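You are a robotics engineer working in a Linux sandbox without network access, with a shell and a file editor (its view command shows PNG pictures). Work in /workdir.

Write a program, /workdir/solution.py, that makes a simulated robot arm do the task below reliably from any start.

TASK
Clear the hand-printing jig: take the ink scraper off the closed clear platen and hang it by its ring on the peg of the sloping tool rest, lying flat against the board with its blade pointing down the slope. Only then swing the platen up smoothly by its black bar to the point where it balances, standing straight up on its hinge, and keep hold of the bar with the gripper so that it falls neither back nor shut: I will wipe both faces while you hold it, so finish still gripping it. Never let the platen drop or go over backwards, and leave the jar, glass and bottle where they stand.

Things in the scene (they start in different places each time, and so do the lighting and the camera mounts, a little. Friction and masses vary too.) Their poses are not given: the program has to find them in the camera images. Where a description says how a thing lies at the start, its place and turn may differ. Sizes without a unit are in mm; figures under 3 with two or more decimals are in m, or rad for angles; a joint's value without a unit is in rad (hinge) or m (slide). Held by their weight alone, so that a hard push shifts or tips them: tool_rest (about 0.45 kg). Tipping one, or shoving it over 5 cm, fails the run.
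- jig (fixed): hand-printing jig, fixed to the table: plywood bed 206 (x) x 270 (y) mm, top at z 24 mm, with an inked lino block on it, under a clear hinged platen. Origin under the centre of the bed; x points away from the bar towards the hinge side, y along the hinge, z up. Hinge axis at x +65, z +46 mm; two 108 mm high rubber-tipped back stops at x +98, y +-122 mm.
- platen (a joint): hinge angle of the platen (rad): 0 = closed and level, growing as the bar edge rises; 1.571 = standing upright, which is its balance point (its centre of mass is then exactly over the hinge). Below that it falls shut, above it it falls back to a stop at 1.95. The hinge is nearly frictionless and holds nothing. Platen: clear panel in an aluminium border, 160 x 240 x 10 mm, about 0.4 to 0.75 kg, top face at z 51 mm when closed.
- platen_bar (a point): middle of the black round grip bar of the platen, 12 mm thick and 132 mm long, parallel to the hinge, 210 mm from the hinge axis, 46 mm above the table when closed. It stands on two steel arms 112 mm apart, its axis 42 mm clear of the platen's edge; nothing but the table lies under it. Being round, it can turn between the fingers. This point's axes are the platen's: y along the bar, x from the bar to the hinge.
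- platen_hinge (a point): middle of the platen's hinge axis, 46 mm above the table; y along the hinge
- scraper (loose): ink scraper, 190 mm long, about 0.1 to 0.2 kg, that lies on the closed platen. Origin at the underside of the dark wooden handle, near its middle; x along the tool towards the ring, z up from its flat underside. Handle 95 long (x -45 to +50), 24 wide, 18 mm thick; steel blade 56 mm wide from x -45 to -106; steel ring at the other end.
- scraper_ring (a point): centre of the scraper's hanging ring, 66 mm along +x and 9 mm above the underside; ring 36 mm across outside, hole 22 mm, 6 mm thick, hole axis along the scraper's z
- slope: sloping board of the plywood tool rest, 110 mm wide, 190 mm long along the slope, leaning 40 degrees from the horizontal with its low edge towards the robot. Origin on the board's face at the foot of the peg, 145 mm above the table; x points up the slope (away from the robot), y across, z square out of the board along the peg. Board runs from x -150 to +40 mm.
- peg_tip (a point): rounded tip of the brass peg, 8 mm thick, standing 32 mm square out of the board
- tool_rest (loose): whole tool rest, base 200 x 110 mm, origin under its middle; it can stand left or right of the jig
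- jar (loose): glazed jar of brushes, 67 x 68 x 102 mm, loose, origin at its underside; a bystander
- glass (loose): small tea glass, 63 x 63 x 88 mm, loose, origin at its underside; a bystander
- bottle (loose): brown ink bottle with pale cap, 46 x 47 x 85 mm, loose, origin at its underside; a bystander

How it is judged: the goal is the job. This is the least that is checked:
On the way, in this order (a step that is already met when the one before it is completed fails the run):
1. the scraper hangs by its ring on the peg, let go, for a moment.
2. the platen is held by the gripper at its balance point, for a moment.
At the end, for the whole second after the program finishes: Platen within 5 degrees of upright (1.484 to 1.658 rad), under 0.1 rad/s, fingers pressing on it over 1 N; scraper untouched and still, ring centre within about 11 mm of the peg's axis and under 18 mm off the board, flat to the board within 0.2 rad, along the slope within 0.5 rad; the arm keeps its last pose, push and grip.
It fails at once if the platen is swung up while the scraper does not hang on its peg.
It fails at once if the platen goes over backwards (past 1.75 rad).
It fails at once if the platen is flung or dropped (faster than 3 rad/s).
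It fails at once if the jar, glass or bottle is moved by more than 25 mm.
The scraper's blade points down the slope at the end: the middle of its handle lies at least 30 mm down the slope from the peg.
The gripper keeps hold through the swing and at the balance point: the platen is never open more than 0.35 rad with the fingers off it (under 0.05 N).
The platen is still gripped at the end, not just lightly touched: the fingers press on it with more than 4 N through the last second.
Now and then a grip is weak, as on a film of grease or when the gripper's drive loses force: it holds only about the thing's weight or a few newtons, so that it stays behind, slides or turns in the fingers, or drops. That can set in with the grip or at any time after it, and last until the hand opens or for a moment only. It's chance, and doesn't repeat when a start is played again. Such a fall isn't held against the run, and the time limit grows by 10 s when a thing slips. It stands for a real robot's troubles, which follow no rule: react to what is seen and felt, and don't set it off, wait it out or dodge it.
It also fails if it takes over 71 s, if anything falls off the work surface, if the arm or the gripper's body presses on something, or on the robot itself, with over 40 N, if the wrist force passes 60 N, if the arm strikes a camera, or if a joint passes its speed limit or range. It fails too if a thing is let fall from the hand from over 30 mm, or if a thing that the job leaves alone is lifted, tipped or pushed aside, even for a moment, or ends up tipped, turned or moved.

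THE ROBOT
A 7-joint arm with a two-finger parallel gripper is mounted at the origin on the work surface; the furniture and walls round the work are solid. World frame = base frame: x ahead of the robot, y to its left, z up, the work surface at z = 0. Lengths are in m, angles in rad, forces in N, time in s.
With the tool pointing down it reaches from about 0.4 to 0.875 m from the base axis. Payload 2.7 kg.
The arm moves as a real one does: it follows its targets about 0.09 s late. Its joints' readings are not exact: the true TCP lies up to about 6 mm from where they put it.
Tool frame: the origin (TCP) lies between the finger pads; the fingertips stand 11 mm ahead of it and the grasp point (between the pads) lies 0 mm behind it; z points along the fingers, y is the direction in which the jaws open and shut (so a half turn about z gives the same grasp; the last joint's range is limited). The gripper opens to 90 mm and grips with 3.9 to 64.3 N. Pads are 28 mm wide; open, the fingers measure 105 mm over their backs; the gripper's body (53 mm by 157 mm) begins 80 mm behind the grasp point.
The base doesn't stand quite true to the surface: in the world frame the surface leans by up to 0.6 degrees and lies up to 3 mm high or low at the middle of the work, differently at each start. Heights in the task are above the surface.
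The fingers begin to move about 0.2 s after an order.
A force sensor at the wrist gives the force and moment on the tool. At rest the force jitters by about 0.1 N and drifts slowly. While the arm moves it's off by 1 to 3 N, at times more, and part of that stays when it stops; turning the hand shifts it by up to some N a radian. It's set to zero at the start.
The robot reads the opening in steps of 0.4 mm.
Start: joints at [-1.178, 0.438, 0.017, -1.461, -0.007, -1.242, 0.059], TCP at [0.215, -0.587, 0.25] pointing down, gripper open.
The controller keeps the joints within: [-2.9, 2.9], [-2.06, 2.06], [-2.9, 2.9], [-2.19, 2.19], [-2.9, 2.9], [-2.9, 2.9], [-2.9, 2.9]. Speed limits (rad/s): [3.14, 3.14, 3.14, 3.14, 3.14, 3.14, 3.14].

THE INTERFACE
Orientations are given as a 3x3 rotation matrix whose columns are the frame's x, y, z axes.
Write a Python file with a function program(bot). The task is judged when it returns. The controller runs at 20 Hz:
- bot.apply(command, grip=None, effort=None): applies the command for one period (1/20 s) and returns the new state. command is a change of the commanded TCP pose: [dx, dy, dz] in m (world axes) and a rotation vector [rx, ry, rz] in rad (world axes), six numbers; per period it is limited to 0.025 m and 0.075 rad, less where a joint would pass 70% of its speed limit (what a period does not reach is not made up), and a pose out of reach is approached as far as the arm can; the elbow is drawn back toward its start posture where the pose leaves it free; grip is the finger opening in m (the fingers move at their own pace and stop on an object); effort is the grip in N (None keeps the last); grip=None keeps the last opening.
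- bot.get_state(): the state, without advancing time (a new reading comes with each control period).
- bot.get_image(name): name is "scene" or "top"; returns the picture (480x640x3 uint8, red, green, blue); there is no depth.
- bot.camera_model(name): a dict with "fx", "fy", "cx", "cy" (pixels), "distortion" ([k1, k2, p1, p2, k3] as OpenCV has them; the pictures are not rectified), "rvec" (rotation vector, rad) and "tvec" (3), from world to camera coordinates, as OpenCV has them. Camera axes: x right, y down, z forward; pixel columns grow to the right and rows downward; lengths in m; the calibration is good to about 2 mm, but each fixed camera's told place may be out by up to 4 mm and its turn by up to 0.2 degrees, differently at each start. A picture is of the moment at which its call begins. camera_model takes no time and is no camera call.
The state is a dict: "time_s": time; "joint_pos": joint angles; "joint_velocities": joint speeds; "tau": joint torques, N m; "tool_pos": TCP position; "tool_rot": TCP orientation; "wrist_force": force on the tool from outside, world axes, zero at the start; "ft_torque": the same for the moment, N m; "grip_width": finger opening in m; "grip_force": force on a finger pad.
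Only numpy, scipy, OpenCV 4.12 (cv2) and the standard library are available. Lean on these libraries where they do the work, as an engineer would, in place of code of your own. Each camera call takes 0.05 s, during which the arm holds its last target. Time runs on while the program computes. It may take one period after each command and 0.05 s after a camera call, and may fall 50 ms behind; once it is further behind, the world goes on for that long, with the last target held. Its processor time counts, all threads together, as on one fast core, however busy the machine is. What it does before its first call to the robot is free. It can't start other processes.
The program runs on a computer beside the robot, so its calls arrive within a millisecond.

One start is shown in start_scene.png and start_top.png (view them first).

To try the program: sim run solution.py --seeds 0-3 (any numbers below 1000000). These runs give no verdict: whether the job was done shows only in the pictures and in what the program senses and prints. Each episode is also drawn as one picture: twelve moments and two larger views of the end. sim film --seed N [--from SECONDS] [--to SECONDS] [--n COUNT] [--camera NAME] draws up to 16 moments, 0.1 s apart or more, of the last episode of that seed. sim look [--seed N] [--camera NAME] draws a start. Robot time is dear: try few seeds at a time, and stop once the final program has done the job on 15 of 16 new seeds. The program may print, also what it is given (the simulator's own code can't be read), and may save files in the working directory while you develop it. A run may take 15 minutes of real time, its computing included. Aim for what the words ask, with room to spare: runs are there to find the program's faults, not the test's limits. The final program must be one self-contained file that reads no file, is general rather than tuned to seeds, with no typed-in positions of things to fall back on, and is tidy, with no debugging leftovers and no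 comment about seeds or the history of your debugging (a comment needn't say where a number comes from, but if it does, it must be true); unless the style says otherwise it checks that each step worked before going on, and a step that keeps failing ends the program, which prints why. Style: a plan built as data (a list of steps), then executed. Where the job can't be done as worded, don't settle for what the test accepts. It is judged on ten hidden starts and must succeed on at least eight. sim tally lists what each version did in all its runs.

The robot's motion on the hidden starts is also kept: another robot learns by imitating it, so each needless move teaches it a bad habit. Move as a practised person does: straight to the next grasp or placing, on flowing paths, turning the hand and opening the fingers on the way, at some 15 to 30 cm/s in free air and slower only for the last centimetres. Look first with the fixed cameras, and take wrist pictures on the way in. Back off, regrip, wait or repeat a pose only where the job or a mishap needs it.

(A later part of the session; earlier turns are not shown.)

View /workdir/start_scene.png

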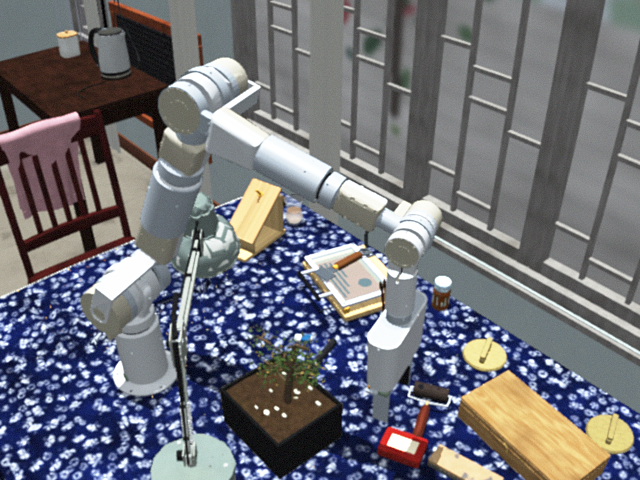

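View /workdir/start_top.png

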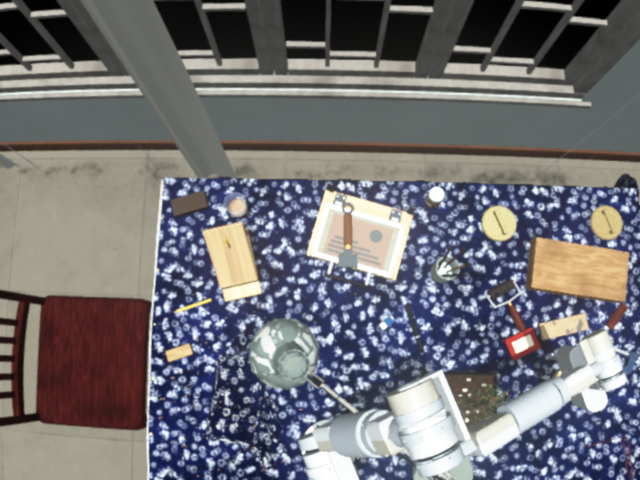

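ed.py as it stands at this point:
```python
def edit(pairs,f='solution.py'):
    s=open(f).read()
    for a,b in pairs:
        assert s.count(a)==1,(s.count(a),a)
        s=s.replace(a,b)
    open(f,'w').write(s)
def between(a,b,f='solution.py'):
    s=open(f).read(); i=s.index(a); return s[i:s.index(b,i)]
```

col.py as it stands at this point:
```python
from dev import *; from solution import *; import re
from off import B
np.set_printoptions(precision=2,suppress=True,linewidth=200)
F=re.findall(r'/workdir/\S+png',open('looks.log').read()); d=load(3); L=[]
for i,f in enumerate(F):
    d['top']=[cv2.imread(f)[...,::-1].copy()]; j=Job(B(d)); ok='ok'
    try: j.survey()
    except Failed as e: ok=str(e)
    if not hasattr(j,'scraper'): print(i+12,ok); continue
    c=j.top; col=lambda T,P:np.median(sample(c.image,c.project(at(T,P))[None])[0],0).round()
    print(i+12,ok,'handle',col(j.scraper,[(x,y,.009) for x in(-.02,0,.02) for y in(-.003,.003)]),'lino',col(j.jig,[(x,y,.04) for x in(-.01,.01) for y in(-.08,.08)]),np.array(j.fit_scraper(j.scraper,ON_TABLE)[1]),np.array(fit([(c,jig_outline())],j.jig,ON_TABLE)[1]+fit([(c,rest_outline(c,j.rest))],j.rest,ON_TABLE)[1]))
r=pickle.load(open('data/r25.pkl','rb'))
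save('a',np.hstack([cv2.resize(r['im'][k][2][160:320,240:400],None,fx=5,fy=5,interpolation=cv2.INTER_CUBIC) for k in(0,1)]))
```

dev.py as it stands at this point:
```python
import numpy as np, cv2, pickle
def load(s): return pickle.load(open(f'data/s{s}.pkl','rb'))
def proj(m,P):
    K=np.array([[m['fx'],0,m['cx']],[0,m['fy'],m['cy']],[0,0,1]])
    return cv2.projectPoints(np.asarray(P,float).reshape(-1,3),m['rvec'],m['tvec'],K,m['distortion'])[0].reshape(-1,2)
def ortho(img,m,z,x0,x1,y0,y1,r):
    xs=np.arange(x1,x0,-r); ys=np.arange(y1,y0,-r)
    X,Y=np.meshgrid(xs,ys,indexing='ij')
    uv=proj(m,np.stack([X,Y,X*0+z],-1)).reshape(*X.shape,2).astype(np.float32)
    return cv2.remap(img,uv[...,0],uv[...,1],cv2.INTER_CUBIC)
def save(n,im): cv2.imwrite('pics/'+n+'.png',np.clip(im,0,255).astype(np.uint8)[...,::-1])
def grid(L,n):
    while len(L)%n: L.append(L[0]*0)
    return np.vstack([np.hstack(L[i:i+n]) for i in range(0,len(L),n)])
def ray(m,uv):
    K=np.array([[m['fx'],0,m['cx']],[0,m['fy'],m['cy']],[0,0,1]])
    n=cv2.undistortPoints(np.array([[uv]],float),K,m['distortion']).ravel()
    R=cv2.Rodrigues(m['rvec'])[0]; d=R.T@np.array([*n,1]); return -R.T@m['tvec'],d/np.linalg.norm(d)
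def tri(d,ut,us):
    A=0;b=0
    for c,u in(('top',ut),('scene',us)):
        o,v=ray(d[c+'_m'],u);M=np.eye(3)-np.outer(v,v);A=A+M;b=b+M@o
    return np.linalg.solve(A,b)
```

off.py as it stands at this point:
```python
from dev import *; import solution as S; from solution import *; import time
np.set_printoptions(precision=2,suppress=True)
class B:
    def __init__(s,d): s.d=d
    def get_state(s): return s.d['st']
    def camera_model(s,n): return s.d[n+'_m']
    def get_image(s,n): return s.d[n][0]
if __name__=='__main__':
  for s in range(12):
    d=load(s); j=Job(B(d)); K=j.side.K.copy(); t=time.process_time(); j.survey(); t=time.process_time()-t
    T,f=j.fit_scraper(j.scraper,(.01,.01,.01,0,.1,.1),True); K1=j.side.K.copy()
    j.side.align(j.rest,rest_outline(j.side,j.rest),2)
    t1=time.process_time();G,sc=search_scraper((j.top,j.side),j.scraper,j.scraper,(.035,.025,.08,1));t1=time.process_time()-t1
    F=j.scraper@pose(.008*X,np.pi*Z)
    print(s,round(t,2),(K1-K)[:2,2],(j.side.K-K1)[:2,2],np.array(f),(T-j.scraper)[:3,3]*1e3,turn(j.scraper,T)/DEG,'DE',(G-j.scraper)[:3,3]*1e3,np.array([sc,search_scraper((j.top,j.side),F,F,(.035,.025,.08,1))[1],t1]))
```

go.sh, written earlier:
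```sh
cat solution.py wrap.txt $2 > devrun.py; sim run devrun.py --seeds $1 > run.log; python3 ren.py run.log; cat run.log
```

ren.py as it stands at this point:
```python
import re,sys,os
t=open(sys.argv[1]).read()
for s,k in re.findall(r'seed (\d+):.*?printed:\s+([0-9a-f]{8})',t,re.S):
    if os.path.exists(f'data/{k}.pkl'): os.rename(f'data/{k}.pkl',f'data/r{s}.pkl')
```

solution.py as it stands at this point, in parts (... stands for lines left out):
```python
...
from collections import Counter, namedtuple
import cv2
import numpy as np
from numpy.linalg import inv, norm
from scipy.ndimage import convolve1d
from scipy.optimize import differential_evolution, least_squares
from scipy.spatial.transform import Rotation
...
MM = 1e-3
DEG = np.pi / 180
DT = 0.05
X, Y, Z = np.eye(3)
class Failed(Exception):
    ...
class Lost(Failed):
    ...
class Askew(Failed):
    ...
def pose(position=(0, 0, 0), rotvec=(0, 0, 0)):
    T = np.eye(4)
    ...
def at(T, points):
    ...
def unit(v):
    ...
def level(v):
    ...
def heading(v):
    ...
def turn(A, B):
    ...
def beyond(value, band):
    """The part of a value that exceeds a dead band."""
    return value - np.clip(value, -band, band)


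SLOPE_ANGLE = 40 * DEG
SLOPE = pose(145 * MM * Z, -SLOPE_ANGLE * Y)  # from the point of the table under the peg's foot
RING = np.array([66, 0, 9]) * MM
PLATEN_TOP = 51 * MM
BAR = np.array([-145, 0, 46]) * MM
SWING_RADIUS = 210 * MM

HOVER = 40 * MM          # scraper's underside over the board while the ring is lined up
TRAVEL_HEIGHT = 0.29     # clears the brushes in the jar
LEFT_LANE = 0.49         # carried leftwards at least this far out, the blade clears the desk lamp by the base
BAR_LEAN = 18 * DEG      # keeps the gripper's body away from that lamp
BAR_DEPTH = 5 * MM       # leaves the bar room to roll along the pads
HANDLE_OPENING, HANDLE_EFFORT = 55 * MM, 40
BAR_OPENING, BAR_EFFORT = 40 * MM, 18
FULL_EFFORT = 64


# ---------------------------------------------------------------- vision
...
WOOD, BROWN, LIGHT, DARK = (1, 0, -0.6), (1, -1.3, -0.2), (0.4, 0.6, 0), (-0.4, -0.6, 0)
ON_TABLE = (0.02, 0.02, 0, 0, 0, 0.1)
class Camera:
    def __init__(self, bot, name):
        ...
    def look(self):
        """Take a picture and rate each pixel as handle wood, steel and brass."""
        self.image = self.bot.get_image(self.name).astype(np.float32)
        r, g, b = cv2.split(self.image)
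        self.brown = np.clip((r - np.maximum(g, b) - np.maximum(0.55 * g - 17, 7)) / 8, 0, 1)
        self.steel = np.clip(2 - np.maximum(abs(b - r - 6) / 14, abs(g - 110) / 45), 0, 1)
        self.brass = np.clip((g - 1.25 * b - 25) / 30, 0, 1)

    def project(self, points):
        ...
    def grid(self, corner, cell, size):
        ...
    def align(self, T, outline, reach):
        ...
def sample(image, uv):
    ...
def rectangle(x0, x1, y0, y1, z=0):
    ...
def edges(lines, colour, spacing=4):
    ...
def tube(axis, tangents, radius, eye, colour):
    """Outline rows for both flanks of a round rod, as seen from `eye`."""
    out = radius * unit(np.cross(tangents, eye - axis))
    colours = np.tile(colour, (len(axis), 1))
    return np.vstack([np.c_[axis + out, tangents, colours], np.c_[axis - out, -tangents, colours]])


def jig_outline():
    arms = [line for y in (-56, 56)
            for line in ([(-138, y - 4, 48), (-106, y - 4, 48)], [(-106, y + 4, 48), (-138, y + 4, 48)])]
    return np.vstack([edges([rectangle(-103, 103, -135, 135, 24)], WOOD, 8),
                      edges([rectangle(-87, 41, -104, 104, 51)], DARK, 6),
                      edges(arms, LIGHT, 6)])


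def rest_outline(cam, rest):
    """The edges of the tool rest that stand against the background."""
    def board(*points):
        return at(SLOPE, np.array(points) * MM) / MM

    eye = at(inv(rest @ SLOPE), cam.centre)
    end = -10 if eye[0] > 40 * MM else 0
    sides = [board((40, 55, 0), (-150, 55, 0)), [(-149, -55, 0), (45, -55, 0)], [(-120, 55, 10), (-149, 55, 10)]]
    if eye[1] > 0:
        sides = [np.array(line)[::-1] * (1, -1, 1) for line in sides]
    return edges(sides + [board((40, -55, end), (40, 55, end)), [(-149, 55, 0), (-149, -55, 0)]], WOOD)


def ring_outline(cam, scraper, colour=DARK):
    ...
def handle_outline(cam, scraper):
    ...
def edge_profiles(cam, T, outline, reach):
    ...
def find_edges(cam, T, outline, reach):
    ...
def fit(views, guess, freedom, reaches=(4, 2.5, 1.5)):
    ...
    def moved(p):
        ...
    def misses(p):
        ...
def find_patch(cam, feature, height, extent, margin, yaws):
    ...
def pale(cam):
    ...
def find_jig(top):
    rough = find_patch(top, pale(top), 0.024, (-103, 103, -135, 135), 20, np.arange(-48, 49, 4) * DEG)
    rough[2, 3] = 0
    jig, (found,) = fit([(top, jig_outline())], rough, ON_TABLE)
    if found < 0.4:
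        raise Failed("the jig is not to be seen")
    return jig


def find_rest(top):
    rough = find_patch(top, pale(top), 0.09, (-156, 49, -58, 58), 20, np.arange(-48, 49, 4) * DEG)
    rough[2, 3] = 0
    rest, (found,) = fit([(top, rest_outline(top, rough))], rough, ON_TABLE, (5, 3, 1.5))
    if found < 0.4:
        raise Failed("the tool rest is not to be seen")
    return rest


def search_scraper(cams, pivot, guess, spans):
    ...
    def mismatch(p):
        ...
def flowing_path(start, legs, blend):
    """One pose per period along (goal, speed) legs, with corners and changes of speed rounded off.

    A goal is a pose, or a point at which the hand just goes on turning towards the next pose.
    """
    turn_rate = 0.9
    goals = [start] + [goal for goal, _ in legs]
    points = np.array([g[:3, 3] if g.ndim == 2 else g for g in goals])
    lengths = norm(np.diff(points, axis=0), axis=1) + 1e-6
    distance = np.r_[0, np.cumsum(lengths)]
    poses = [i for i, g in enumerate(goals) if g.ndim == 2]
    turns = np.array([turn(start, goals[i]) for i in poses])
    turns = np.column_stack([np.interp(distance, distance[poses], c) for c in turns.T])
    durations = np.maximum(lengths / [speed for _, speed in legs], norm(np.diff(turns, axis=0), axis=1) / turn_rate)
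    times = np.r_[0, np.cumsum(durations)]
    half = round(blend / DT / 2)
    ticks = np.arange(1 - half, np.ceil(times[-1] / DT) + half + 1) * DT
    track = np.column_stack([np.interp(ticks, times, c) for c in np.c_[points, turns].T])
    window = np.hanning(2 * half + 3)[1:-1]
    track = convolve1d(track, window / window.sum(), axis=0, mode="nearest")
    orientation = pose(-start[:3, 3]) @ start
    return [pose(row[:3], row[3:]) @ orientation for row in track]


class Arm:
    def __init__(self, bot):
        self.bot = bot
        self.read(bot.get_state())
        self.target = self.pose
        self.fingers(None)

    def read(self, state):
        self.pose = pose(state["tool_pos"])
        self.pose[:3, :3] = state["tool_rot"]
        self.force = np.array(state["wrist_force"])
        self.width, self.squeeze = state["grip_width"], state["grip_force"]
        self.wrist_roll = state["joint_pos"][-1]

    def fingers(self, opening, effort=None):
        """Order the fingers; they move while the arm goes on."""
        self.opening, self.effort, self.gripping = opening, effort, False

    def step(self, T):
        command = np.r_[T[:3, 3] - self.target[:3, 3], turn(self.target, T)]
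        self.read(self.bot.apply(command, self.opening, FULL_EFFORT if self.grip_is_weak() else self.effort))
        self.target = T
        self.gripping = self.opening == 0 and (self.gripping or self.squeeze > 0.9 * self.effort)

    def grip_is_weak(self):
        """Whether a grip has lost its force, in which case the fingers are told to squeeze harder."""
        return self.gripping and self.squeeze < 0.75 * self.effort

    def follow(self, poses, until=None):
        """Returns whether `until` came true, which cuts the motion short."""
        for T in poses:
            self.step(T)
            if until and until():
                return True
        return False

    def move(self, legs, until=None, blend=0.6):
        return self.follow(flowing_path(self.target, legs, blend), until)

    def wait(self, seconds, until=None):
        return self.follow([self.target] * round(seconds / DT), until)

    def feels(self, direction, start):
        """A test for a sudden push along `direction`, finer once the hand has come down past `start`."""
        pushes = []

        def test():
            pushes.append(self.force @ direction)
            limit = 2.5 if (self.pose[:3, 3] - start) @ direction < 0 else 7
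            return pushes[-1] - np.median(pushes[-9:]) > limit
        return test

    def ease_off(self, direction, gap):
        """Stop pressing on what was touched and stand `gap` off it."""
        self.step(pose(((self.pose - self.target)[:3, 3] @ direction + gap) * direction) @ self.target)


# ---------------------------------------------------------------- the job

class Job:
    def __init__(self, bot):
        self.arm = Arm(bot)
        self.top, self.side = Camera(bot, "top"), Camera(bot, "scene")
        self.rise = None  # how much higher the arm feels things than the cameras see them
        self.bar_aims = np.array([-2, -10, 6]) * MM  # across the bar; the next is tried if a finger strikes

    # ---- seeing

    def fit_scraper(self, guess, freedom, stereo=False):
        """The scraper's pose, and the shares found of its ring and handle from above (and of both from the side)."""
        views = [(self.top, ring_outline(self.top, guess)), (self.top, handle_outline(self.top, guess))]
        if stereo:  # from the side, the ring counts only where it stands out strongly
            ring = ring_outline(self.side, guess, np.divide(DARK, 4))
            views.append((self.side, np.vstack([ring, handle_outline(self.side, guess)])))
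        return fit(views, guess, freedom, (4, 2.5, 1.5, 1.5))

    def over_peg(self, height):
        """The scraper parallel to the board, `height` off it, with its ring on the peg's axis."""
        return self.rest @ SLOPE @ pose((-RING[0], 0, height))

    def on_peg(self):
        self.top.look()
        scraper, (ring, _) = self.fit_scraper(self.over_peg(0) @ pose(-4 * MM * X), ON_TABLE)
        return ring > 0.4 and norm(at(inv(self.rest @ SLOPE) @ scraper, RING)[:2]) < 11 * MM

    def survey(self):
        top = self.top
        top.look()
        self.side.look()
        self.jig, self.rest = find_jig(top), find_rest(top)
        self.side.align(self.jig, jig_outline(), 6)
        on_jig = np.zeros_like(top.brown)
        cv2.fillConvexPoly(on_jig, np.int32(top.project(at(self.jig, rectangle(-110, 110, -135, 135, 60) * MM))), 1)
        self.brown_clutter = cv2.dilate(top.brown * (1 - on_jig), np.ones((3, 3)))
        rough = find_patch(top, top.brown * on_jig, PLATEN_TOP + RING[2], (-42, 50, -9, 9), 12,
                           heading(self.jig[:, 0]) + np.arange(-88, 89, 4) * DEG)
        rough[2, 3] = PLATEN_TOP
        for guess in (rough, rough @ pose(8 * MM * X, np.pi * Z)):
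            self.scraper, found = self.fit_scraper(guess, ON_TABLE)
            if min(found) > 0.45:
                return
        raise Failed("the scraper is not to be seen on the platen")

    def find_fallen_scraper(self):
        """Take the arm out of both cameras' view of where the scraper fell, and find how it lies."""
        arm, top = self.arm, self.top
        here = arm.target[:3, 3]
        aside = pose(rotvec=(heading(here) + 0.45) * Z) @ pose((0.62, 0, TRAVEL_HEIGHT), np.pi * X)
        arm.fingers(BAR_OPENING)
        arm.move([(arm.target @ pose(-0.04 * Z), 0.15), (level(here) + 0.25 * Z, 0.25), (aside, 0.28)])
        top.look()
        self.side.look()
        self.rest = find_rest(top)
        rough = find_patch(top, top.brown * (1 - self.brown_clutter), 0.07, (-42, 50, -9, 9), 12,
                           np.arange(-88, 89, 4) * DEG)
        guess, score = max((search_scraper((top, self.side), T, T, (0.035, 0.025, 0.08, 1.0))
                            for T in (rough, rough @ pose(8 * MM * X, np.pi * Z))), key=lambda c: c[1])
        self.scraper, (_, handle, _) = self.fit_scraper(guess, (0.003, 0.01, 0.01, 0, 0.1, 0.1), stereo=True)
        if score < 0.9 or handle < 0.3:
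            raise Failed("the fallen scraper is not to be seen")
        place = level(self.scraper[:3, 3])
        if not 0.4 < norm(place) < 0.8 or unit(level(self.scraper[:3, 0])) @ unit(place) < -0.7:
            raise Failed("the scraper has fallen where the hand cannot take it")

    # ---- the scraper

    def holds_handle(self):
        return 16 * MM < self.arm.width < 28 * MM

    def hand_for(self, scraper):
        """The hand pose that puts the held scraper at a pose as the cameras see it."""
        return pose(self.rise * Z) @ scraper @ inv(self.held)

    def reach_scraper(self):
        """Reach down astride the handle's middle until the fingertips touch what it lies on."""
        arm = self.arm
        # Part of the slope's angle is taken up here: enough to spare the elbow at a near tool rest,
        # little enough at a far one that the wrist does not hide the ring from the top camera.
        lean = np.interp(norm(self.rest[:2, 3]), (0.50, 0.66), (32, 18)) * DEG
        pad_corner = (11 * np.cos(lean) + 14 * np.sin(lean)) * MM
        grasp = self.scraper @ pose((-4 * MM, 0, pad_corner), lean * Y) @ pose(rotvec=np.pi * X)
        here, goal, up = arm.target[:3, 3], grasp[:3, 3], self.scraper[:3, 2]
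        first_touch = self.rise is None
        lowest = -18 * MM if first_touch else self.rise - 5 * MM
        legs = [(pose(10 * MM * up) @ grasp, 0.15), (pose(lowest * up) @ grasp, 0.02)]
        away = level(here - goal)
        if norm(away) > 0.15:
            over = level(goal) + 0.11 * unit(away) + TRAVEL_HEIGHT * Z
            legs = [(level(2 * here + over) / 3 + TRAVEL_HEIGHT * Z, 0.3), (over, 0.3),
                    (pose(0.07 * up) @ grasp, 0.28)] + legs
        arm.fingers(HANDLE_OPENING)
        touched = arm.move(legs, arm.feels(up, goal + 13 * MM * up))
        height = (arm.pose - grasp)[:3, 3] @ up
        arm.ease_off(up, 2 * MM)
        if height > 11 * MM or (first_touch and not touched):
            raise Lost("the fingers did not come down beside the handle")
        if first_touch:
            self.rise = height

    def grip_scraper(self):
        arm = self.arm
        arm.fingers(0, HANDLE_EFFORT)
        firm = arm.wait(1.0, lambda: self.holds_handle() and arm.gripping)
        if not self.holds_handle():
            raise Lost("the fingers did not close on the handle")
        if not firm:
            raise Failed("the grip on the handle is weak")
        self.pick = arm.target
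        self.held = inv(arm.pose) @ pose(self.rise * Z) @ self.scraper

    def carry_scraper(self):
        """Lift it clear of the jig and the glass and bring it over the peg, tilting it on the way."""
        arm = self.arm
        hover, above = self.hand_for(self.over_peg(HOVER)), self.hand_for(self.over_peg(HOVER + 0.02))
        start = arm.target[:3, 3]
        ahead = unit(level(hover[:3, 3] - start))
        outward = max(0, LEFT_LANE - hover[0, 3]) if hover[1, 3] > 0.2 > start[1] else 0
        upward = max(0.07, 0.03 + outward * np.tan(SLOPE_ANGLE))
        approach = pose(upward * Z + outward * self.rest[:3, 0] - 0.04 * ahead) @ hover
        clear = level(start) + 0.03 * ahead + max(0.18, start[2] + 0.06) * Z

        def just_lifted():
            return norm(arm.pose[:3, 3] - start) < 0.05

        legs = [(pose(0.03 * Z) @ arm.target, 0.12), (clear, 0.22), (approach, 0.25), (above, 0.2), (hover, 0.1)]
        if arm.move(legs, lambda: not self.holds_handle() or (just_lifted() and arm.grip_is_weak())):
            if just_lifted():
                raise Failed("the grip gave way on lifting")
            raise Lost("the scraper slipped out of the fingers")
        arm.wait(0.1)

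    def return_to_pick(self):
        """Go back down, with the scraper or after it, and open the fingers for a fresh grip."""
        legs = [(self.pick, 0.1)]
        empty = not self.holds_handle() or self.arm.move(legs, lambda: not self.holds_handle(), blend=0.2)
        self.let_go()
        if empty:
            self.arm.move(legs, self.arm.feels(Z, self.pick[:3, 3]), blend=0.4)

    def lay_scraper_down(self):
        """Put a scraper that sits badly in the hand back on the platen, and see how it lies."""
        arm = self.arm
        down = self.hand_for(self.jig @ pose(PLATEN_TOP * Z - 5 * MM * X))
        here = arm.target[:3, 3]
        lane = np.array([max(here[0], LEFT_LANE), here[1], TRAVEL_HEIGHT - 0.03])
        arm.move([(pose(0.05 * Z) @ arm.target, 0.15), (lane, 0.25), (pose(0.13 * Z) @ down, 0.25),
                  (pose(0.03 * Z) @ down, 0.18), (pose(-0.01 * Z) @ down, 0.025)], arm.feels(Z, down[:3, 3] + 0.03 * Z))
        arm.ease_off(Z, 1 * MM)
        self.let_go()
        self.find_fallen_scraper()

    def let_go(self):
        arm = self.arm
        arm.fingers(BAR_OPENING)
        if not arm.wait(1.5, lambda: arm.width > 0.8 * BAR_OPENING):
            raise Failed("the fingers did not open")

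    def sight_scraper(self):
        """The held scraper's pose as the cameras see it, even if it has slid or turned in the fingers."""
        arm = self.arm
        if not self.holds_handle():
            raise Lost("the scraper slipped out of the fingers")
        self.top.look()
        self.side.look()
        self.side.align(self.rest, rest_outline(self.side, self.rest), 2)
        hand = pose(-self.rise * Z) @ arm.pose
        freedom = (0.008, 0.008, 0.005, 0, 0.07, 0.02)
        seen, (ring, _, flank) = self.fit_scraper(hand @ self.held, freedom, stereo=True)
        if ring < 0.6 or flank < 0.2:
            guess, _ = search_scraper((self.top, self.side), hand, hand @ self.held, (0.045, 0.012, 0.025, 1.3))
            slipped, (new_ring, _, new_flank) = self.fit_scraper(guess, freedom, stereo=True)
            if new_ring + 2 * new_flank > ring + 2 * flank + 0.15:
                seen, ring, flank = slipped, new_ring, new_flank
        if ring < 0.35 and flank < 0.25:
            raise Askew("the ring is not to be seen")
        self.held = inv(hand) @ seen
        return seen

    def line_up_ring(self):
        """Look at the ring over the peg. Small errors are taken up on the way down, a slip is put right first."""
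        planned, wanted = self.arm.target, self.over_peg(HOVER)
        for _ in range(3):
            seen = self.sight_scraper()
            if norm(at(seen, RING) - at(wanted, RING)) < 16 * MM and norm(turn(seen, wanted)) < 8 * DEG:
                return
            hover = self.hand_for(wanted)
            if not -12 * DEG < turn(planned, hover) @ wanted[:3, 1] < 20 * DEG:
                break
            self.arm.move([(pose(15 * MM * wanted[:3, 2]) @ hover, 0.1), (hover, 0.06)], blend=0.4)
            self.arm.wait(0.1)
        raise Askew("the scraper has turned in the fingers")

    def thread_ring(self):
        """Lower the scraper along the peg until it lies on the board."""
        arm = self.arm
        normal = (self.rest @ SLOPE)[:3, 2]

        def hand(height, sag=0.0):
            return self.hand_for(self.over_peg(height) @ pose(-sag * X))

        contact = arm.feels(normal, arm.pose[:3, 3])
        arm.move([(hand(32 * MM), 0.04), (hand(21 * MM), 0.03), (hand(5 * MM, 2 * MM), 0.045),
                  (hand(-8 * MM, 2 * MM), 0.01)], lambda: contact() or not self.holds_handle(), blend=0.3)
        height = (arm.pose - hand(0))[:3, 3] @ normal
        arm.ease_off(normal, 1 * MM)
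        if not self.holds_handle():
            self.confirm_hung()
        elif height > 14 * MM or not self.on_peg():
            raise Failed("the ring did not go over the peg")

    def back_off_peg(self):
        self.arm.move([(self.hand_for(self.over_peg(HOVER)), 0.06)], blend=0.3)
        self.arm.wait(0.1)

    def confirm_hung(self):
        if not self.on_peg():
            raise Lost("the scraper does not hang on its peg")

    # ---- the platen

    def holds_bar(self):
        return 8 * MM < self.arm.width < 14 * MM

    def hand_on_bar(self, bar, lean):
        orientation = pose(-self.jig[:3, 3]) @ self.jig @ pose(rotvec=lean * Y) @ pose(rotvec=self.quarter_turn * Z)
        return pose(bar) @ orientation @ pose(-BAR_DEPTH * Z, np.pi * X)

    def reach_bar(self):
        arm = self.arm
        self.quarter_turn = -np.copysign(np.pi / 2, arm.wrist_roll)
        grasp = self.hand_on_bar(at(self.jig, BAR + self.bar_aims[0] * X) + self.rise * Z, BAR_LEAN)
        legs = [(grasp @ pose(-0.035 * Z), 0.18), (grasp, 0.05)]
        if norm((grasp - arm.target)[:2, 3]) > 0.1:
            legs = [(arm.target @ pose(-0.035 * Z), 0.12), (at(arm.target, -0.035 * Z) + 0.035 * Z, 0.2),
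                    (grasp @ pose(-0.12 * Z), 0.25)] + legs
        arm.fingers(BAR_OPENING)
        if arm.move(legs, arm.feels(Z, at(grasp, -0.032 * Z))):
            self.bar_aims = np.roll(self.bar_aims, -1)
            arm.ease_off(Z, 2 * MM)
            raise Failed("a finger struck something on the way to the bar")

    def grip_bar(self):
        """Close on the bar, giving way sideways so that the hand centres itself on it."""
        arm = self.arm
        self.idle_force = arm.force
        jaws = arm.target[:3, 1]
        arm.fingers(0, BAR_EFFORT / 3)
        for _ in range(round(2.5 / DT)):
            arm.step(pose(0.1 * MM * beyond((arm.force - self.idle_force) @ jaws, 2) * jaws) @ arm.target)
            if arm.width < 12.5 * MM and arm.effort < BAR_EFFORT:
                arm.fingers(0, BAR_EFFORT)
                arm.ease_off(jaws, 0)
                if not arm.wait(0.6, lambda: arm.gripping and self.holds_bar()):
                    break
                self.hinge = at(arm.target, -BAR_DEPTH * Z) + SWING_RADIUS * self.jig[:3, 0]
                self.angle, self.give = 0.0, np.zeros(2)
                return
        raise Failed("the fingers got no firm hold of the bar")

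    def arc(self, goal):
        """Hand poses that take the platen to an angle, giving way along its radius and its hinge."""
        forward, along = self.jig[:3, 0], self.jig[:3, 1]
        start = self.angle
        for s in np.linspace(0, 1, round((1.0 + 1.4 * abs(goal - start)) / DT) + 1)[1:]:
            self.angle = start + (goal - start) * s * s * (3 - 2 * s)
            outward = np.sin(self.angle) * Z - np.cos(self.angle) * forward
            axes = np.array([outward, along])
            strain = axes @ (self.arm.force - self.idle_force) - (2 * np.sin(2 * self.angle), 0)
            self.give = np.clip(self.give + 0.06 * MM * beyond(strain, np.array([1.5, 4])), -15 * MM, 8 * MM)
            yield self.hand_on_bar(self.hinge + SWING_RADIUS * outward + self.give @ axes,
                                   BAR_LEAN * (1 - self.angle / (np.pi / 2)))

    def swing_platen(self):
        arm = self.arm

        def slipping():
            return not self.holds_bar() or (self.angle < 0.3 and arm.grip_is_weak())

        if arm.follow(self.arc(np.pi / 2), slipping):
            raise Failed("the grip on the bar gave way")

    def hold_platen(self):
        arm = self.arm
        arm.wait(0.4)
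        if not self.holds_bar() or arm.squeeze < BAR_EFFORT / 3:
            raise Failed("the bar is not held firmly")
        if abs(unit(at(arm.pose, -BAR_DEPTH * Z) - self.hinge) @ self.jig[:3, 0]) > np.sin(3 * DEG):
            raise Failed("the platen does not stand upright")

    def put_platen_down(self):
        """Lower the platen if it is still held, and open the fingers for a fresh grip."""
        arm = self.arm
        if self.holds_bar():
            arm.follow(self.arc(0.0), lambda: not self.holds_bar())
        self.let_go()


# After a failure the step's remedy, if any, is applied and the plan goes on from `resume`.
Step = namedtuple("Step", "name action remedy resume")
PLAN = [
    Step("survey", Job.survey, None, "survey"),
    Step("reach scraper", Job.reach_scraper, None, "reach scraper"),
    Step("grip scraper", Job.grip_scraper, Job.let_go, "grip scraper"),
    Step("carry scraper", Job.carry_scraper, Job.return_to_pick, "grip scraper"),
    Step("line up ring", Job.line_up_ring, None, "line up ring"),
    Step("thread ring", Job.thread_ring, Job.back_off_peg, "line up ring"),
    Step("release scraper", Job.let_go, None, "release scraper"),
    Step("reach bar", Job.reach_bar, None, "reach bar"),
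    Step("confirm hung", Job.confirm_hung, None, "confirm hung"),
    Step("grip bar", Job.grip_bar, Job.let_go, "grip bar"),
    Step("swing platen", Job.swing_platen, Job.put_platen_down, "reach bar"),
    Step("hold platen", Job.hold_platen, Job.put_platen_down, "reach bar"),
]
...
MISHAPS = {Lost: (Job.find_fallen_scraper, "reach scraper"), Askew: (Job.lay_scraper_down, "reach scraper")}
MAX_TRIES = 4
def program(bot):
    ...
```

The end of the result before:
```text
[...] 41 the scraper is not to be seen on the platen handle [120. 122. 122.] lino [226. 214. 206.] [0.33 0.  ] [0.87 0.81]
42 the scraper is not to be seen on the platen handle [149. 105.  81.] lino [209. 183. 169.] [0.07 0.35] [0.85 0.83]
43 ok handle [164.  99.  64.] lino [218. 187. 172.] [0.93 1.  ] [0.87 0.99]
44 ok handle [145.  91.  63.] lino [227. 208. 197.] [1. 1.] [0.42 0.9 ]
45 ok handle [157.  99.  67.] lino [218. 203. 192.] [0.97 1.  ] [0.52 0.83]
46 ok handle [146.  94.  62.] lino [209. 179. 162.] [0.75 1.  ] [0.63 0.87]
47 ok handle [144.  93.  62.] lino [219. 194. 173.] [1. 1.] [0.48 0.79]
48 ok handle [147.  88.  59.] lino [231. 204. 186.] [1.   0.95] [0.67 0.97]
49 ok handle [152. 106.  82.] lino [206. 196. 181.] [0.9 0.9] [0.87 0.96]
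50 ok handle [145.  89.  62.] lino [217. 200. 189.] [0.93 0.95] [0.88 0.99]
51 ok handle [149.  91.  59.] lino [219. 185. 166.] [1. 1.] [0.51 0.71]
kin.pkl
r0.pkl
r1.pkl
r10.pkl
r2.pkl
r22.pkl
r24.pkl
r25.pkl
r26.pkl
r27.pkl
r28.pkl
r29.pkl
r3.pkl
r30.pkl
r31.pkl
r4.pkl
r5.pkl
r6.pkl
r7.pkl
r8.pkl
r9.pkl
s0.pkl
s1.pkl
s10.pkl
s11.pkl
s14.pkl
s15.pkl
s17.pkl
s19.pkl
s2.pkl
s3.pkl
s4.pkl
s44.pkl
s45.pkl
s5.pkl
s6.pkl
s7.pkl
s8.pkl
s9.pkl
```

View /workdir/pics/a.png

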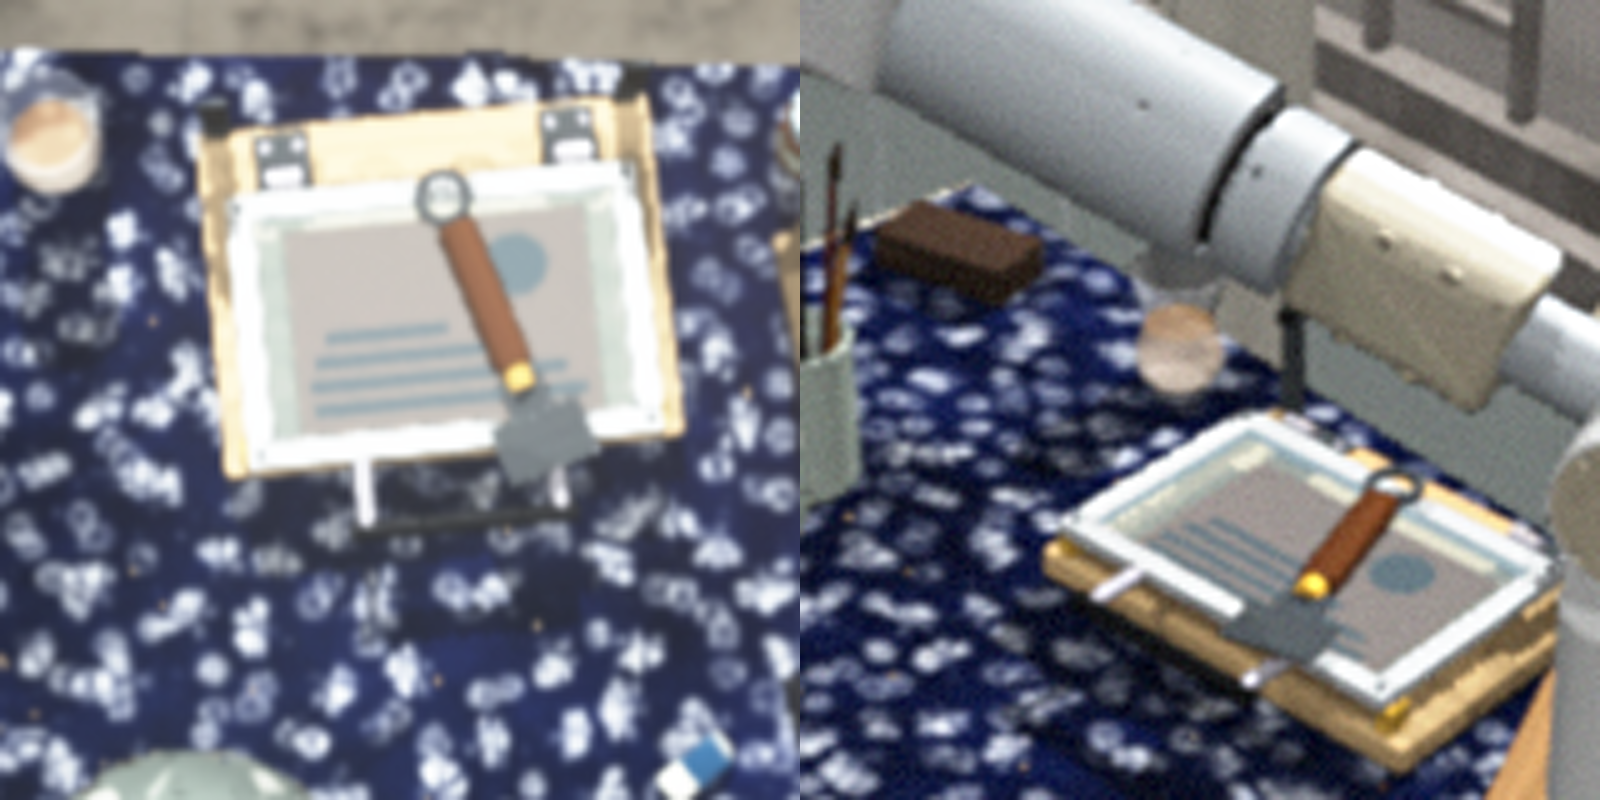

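```bash
cd /workdir; python3 - <<'E'
from ed import *
edit([
("        self.brown = np.clip((r - np.maximum(g, b) - np.maximum(0.55 * g - 17, 7)) / 8, 0, 1)\n",
 "        redness = r - g - np.maximum(0.17 * g + 3, 1.1 * abs(g - b) - 3)\n        self.brown = np.clip(np.minimum(redness / 7, (165 - g) / 20), 0, 1)\n"),
("rough = find_patch(top, top.brown * on_jig, PLATEN_TOP","brownness = np.where(on_jig, np.maximum(top.image @ BROWN, -80), -80)\n        rough = find_patch(top, brownness, PLATEN_TOP"),
(between("        for guess in (rough, rough @","    def find_fallen"),'''        self.scraper, found = max((self.fit_scraper(T, ON_TABLE) for T in (rough, rough @ END_FOR_END)),
                                  key=lambda c: c[1][0])
        if found[0] < 0.45:
            raise Failed("the scraper is not to be seen on the platen")

'''),
("rough @ pose(8 * MM * X, np.pi * Z))), key","rough @ END_FOR_END)), key"),
("PLATEN_TOP = 51","END_FOR_END = pose(8 * MM * X, np.pi * Z)  # turns the scraper about the middle of its brown part\nPLATEN_TOP = 51"),
("rectangle(-110, 110, -135, 135, 60)","rectangle(-100, 90, -125, 125, 51)"),
("BAR_LEAN = 18 * DEG      # keeps the gripper's body away from that lamp\n",""),
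("        grasp = self.hand_on_bar(at(self.jig, BAR + self.bar_aims[0] * X) + self.rise * Z, BAR_LEAN)\n",
'''        bar = at(self.jig, BAR + self.bar_aims[0] * X) + self.rise * Z
        # At a bar near the desk lamp, left of the base, the hand leans further out to keep its body clear.
        self.bar_lean = (np.interp(bar[0], (0.41, 0.48), (28, 10)) if bar[1] > 0 else 10) * DEG
        grasp = self.hand_on_bar(bar, self.bar_lean)
'''),
("BAR_LEAN * (1 - self.angle / (np.pi / 2))","self.bar_lean * np.cos(self.angle)"),
("(0.50, 0.66), (32, 18)","(0.53, 0.68), (32, 18)"),
])
E
python3 col.py | cut -d' ' -f1-4,11- | awk '{printf "%s ;",$0} NR%3==0{print ""}'; cat > t2.py <<'E'
from dev import *; from solution import *; import glob
from off import B
np.set_printoptions(precision=2,suppress=True,linewidth=200)
def alldata():
    for f in sorted(glob.glob('data/[sr][0-9]*.pkl')):
        d=pickle.load(open(f,'rb'))
        if 'im' in d:
            if glob.glob(f.replace('/r','/s')): continue
            d['top']=[d['im'][0][2]];d['scene']=[d['im'][1][2]];d['st']=d['im'][0][1]
        yield f[5:-4],d
if __name__=='__main__':
  O=jig_outline(); cut=np.flatnonzero(np.abs(np.diff(O[:,3:],axis=0)).sum(1)>0)+1
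  R=[];R2=[]
  for n,d in alldata():
    j=Job(B(d))
    try: j.survey()
    except Failed as e: print(n,e);continue
    c=j.top
    print(n,np.array(j.fit_scraper(j.scraper,ON_TABLE)[1]+fit([(c,O)],j.jig,ON_TABLE)[1]+fit([(c,rest_outline(c,j.rest))],j.rest,ON_TABLE)[1]),end='; ')
    for cam,L in((c,R),(j.side,R2)):
        uv,inw,off,rise=edge_profiles(cam,j.jig,O,2); o=off[rise.argmax(1)]
        L.append([np.median(x) for x in np.split(o,cut)])
  print();print(np.median(R,0),np.std(R,0),np.median(R2,0),np.std(R2,0),sep='\n')
  L=[]
  for s,ks in((25,(0,1)),(0,(2,3)),(6,(2,3)),(10,(2,3)),(26,(2,3)),(30,(2,3))):
    d=pickle.load(open(f'data/r{s}.pkl','rb'))
    for k in ks:
        n,_,im=d['im'][k][:3]; d[n]=[im]; c=Camera(B(d),n); c.look(); o=c.image.copy(); o[...,1]=np.maximum(o[...,1],255*c.brown); L.append(cv2.resize(o[160:370,170:490],None,fx=1.5,fy=1.5))
  save('a',grid(L,4))
E
python3 t2.py
```

View /workdir/pics/a.png

```text
12 ok handle [144. 205. 182.] [0.97 0.95] [0.69 0.88] ;13 ok handle [181. 194.] [1. 1.] [0.57 0.98] ;14 ok handle [141. 199. 191.] [0.97 1.  ] [0.51 0.61] ;
15 ok handle [159. 167.] [0.95 0.97] [0.45 0.75] ;16 ok handle [164. 160.] [0.97 0.95] [0.89 0.96] ;17 the jig is ;
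18 ok handle [142. 198. 191.] [0.95 0.95] [0.89 0.9 ] ;19 ok handle [142. 213. 195.] [0.95 0.95] [0.85 0.95] ;20 ok handle [122. 197. 187.] [0.9 1. ] [0.48 1.  ] ;
21 ok handle [159. 188.] [1.   0.97] [0.84 0.98] ;22 ok handle [156. 173. 158.] [0.97 0.95] [0.88 0.81] ;23 ok handle [143. 194. 185.] [0.97 0.97] [0.79 0.94] ;
24 ok handle [154. 156. 141.] [1. 1.] [0.64 0.98] ;25 ok handle [164. 192.] [1.   0.97] [0.76 0.99] ;26 ok handle [129. 206. 187.] [0.95 0.97] [0.84 0.93] ;
27 ok handle [154. 194. 176.] [1.   0.95] [0.89 0.96] ;28 ok handle [143. 195. 175.] [1. 1.] [0.55 0.75] ;29 ok handle [130. 212. 201.] [0.88 0.95] [0.55 0.8 ] ;
30 ok handle [163. 193.] [0.97 0.97] [0.76 0.97] ;31 ok handle [145. 183. 170.] [0.9  0.95] [0.85 0.93] ;32 ok handle [145. 180. 160.] [0.88 0.95] [0.86 0.96] ;
33 ok handle [138. 187. 168.] [1.   0.97] [0.79 0.79] ;34 ok handle [149. 170.] [1. 1.] [0.59 0.99] ;35 ok handle [156. 192.] [1. 1.] [0.74 0.99] ;
36 ok handle [176. 169.] [1. 1.] [0.88 0.81] ;37 ok handle [159. 179.] [1. 1.] [0.71 0.98] ;38 ok handle [167. 174.] [1. 1.] [0.43 0.62] ;
39 ok handle [146. 201. 182.] [1. 1.] [0.67 0.96] ;40 ok handle [149. 178.] [0.93 1.  ] [0.72 0.72] ;41 ok handle [156. 206.] [0.93 1.  ] [0.87 0.81] ;
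42 ok handle [148. 169.] [0.93 0.95] [0.85 0.83] ;43 ok handle [164. 187. 172.] [0.93 1.  ] [0.87 0.99] ;44 ok handle [145. 208. 197.] [1. 1.] [0.42 0.9 ] ;
45 ok handle [157. 203. 192.] [0.97 1.  ] [0.52 0.83] ;46 ok handle [146. 179. 162.] [0.75 1.  ] [0.63 0.87] ;47 ok handle [144. 194. 173.] [1. 1.] [0.48 0.79] ;
48 ok handle [147. 204. 186.] [1.   0.95] [0.67 0.97] ;49 ok handle [152. 181.] [0.9 1. ] [0.87 0.96] ;50 ok handle [145. 200. 189.] [0.93 0.95] [0.88 0.99] ;
51 ok handle [149. 185. 166.] [1. 1.] [0.51 0.71] ;r22 [0.97 1.   0.76 0.81]; r24 [1.   0.95 0.85 0.99]; r25 [1.   0.97 0.78 0.81]; r26 [1.   1.   0.83 0.97]; r27 [1.   1.   0.77 0.98]; r28 [1.   1.   0.78 0.97]; r29 [0.88 0.95 0.57 0.88]; r30 [1.   1.   0.72 0.98]; r31 [0.93 0.95 0.8  0.96]; s0 [0.85 1.   0.76 0.96]; s1 [1.   0.97 0.63 0.83]; s10 [0.93 1.   0.81 0.9 ]; s11 [1.   0.97 0.66 0.97]; s14 [0.97 1.   0.76 0.91]; s15 [0.95 0.97 0.81 0.97]; s17 [1.   0.97 0.86 0.96]; s19 [0.97 0.95 0.82 0.95]; s2 [0.95 1.   0.69 0.94]; s3 [0.97 1.   0.79 0.96]; s4 [1.   1.   0.77 0.94]; s44 [1.   1.   0.49 0.94]; s45 [0.97 1.   0.51 0.9 ]; s5 [1.   0.97 0.86 0.97]; s6 [1.   1.   0.77 0.86]; s7 [1.   0.95 0.87 0.95]; s8 [0.72 1.   0.85 0.94]; s9 [0.97 1.   0.7  0.8 ]; 
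[-0.5  -0.5  -0.5  -0.5  -0.5  -0.25 -0.5  -0.25 -0.5  -0.25 -0.5  -0.5 ]
[0.15 0.22 0.15 0.24 0.21 0.9  0.42 0.21 0.14 0.19 0.14 0.16]
[-0.75 -0.25  1.5  -1.5  -0.25 -0.25 -0.25 -0.25 -0.25 -0.5  -0.25 -0.75]
[0.46 0.22 1.36 0.65 0.33 0.2  0.55 0.34 0.42 0.37 0.45 0.39]
```

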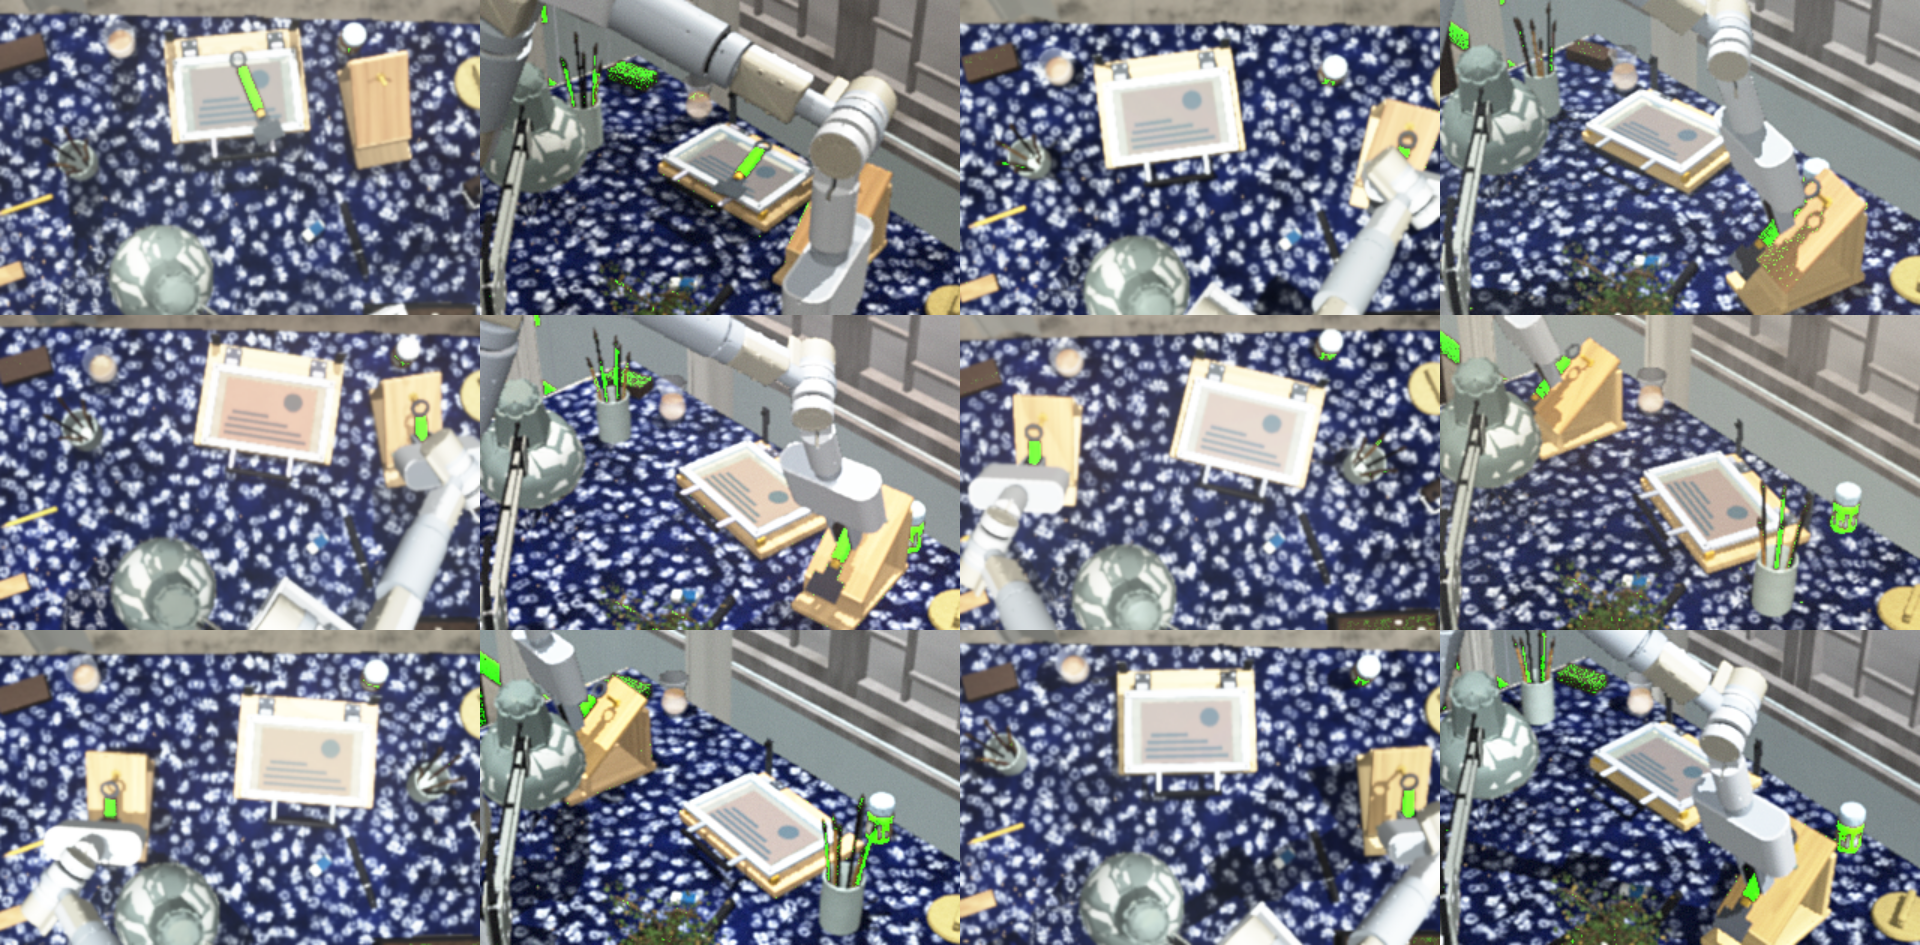

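```bash
cd /workdir; python3 - <<'E'
from ed import *
edit([
(between("def jig_outline","def rest_outline"),'''def jig_outline():
    """The bed, the window in the platen's border and the bar's arms, sized as they appear in the pictures."""
    arms = [line for y in (-56, 56)
            for line in ([(-138, y - 5, 48), (-106, y - 5, 48)], [(-106, y + 5, 48), (-138, y + 5, 48)])]
    return np.vstack([edges([rectangle(-104.3, 104.3, -136.3, 136.3, 24)], WOOD, 8),
                      edges([rectangle(-87.7, 41.7, -105.3, 105.3, 51)], DARK, 6),
                      edges(arms, LIGHT, 6)])


'''),
('''    if found < 0.4:
        raise Failed("the jig''','''    if found < 0.35:
        raise Failed("the jig'''),
])
E
python3 t2.py | head -1
cat > h_drop.txt <<'E'
def HOOK(s,grip,effort):
    k=len(s.log)-s.n0
    if s.cur=='carry scraper' and not hasattr(s,'t0') and k==18+(s.key%4)*8: s.t0=len(s.log); print('inject',k)
    if hasattr(s,'t0') and len(s.log)-s.t0<4: return .028,effort
    return grip,effort
E
bash go.sh 40-43 h_drop.txt
```

```text
r22 [0.97 1.   0.9  0.81]; r24 [1.   0.95 0.84 0.99]; r25 [1.   0.97 0.79 0.81]; r26 [1.   0.97 0.88 0.97]; r27 [1.   1.   0.88 0.98]; r28 [1.   1.   0.89 0.97]; r29 [0.88 0.95 0.63 0.88]; r30 [1.   1.   0.84 0.98]; r31 [0.9  0.95 0.87 0.96]; s0 [0.88 1.   0.92 0.96]; s1 [1.   0.97 0.8  0.83]; s10 [0.95 1.   0.83 0.9 ]; s11 [1.   0.97 0.7  0.97]; s14 [0.97 1.   0.88 0.91]; s15 [0.95 0.97 0.87 0.97]; s17 [1.   0.97 0.87 0.96]; s19 [0.97 0.95 0.85 0.95]; s2 [0.93 1.   0.84 0.94]; s3 [0.97 1.   0.89 0.96]; s4 [1.   1.   0.9  0.94]; s44 [1.   1.   0.72 0.94]; s45 [0.97 1.   0.65 0.9 ]; s5 [1.   0.97 0.87 0.97]; s6 [1.   1.   0.89 0.86]; s7 [1.   0.95 0.9  0.95]; s8 [0.75 1.   0.89 0.94]; s9 [0.97 1.   0.83 0.8 ]; 
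seed 40: ran (28.42 s, 0.47 s of it while the program computed)
  peaks : {'wrist_N': 16.92, 'joint_speed': 0.28}
    189b25d5
    carry scraper: the grip gave way on lifting
    inject 26
    carry scraper: the scraper slipped out of the fingers
    The scraper hangs on its peg and the platen is held upright.
    [[92 97]] | [[  7 100]] | survey@0.0 F0 | reach@4.7 F16 | grip@5.2 F9 rise -3.2 | carry@5.4 F8 | grip@6.4 F0 rise -3.2 | carry@8.3 F3 | [[27 82 51] [-102.7  174.5  -94.2] [ 0.4 44.6  1.6]] | reach@13.4 F6 | grip@14.0 F3 rise -3.2 | carry@16.5 F13 | [[92 45 48] [ 4.7 -2.6 53. ] [ 0.1 -3.3  1.1]] | line@16.5 F0 | [[100  27] [-1.6  1.   9. ] [0.  0.  1.1]] | thread@18.4 F4 ring [-1.   0.7  9.5] | release@18.8 F4 | reach@22.8 F3 | [[100  92] [-7.2  0.1  9. ] [-0.  -0.   0.2]] | confirm@22.8 F0 | grip@23.4 F11 hinge [ 1.9 -0.  -4.4] | swing@26.6 F16 | hold@27.0 F5 give [-10.8  -3.1] F [0.5 9.  4.9] g 18
    WEAK 5.4:19 5.5:18 5.5:18 5.6:18 5.6:18 5.7:18
seed 41: ran (28.09 s, 0.49 s of it while the program computed)
  peaks : {'wrist_N': 16.65, 'joint_speed': 0.25}
    59d748e5
    inject 26
    carry scraper: the scraper slipped out of the fingers
    The scraper hangs on its peg and the platen is held upright.
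    [[ 92 100]] | [[  5 100]] | survey@0.0 F0 | reach@4.5 F15 | grip@5.1 F17 rise -2.3 | carry@6.9 F4 | [[52 82 31] [ -87.  -203.8  -96.7] [-3.6 33.7 -8.6]] | reach@12.3 F10 | grip@12.8 F8 rise -2.3 | carry@15.5 F17 | [[77 60 53] [ 7.7  0.9 46.2] [-0.1  5.6 -0.4]] | line@15.5 F0 | [[97 35] [-0.2 -4.3  9. ] [ 0.  -0.  -2.7]] | thread@17.6 F5 ring [-0.3 -2.7  7.7] | release@18.0 F5 | reach@22.4 F2 | [[97 77] [-7.3 -2.7  9. ] [ 0.  0. -1.]] | confirm@22.4 F0 | grip@23.1 F11 hinge [ 1.7  0.  -3.3] | swing@26.3 F17 | hold@26.7 F6 give [2.9 1.9] F [-0.2  4.2 11.4] g 18
seed 42: stopped at 15.92 s: the force at the wrist passed 60 N (15.92 s, 0.79 s of it while the program computed)
  peaks : {'wrist_N': 62.23, 'joint_speed': 0.36}
    e3a55d96
    inject 34
    carry scraper: the scraper slipped out of the fingers
    reach scraper: the fingers did not come down beside the handle
    [[95 97]] | [[ 25 100]] | survey@0.0 F0 | reach@4.4 F13 | grip@5.0 F14 rise -1.4 | carry@7.2 F3 | [[32 77  7] [-13.6  84.8 -95.2] [-0.5 22.3 -1.2]] | reach@11.4 F65 | [[27 87 10] [ -34.6  102.  -129.7] [ 1.6 42.9  4.6]] | reach@15.9 F80
seed 43: ran (25.69 s, 0.54 s of it while the program computed)
  peaks : {'wrist_N': 14.37, 'joint_speed': 0.31}
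    39a8bb3c
    inject 18
    carry scraper: the scraper slipped out of the fingers
    The scraper hangs on its peg and the platen is held upright.
    [[ 92 100]] | [[ 15 100]] | survey@0.0 F0 | reach@4.3 F16 | grip@4.8 F17 rise -1.6 | carry@6.3 F2 | [[ 97 100  82] [-21.5 243.1 -94.9] [ 6.7 43.2 20.2]] | reach@11.1 F8 | grip@11.6 F9 rise -1.6 | carry@14.2 F2 | [[92 45 16] [-0.7  3.8 47.7] [ 0.  -0.5  1.1]] | [[87 35 15] [-8.9  0.8 36.1] [ 0.   6.8 -0.5]] | line@14.2 F0 | [[82 32] [-5.3  0.2  9. ] [ 0.  -0.   3.7]] | thread@15.6 F9 ring [-1.7 -0.7 14.3] | release@16.0 F6 | reach@20.0 F2 | [[92 45] [-5.7  1.6  9. ] [-0.  -0.  -0.3]] | confirm@20.0 F0 | grip@20.7 F5 hinge [-3.4  0.  -1.4] | swing@23.9 F10 | hold@24.3 F7 give [1.4 3.2] F [ 1.1 -9.7  4.8] g 18
4 run
```

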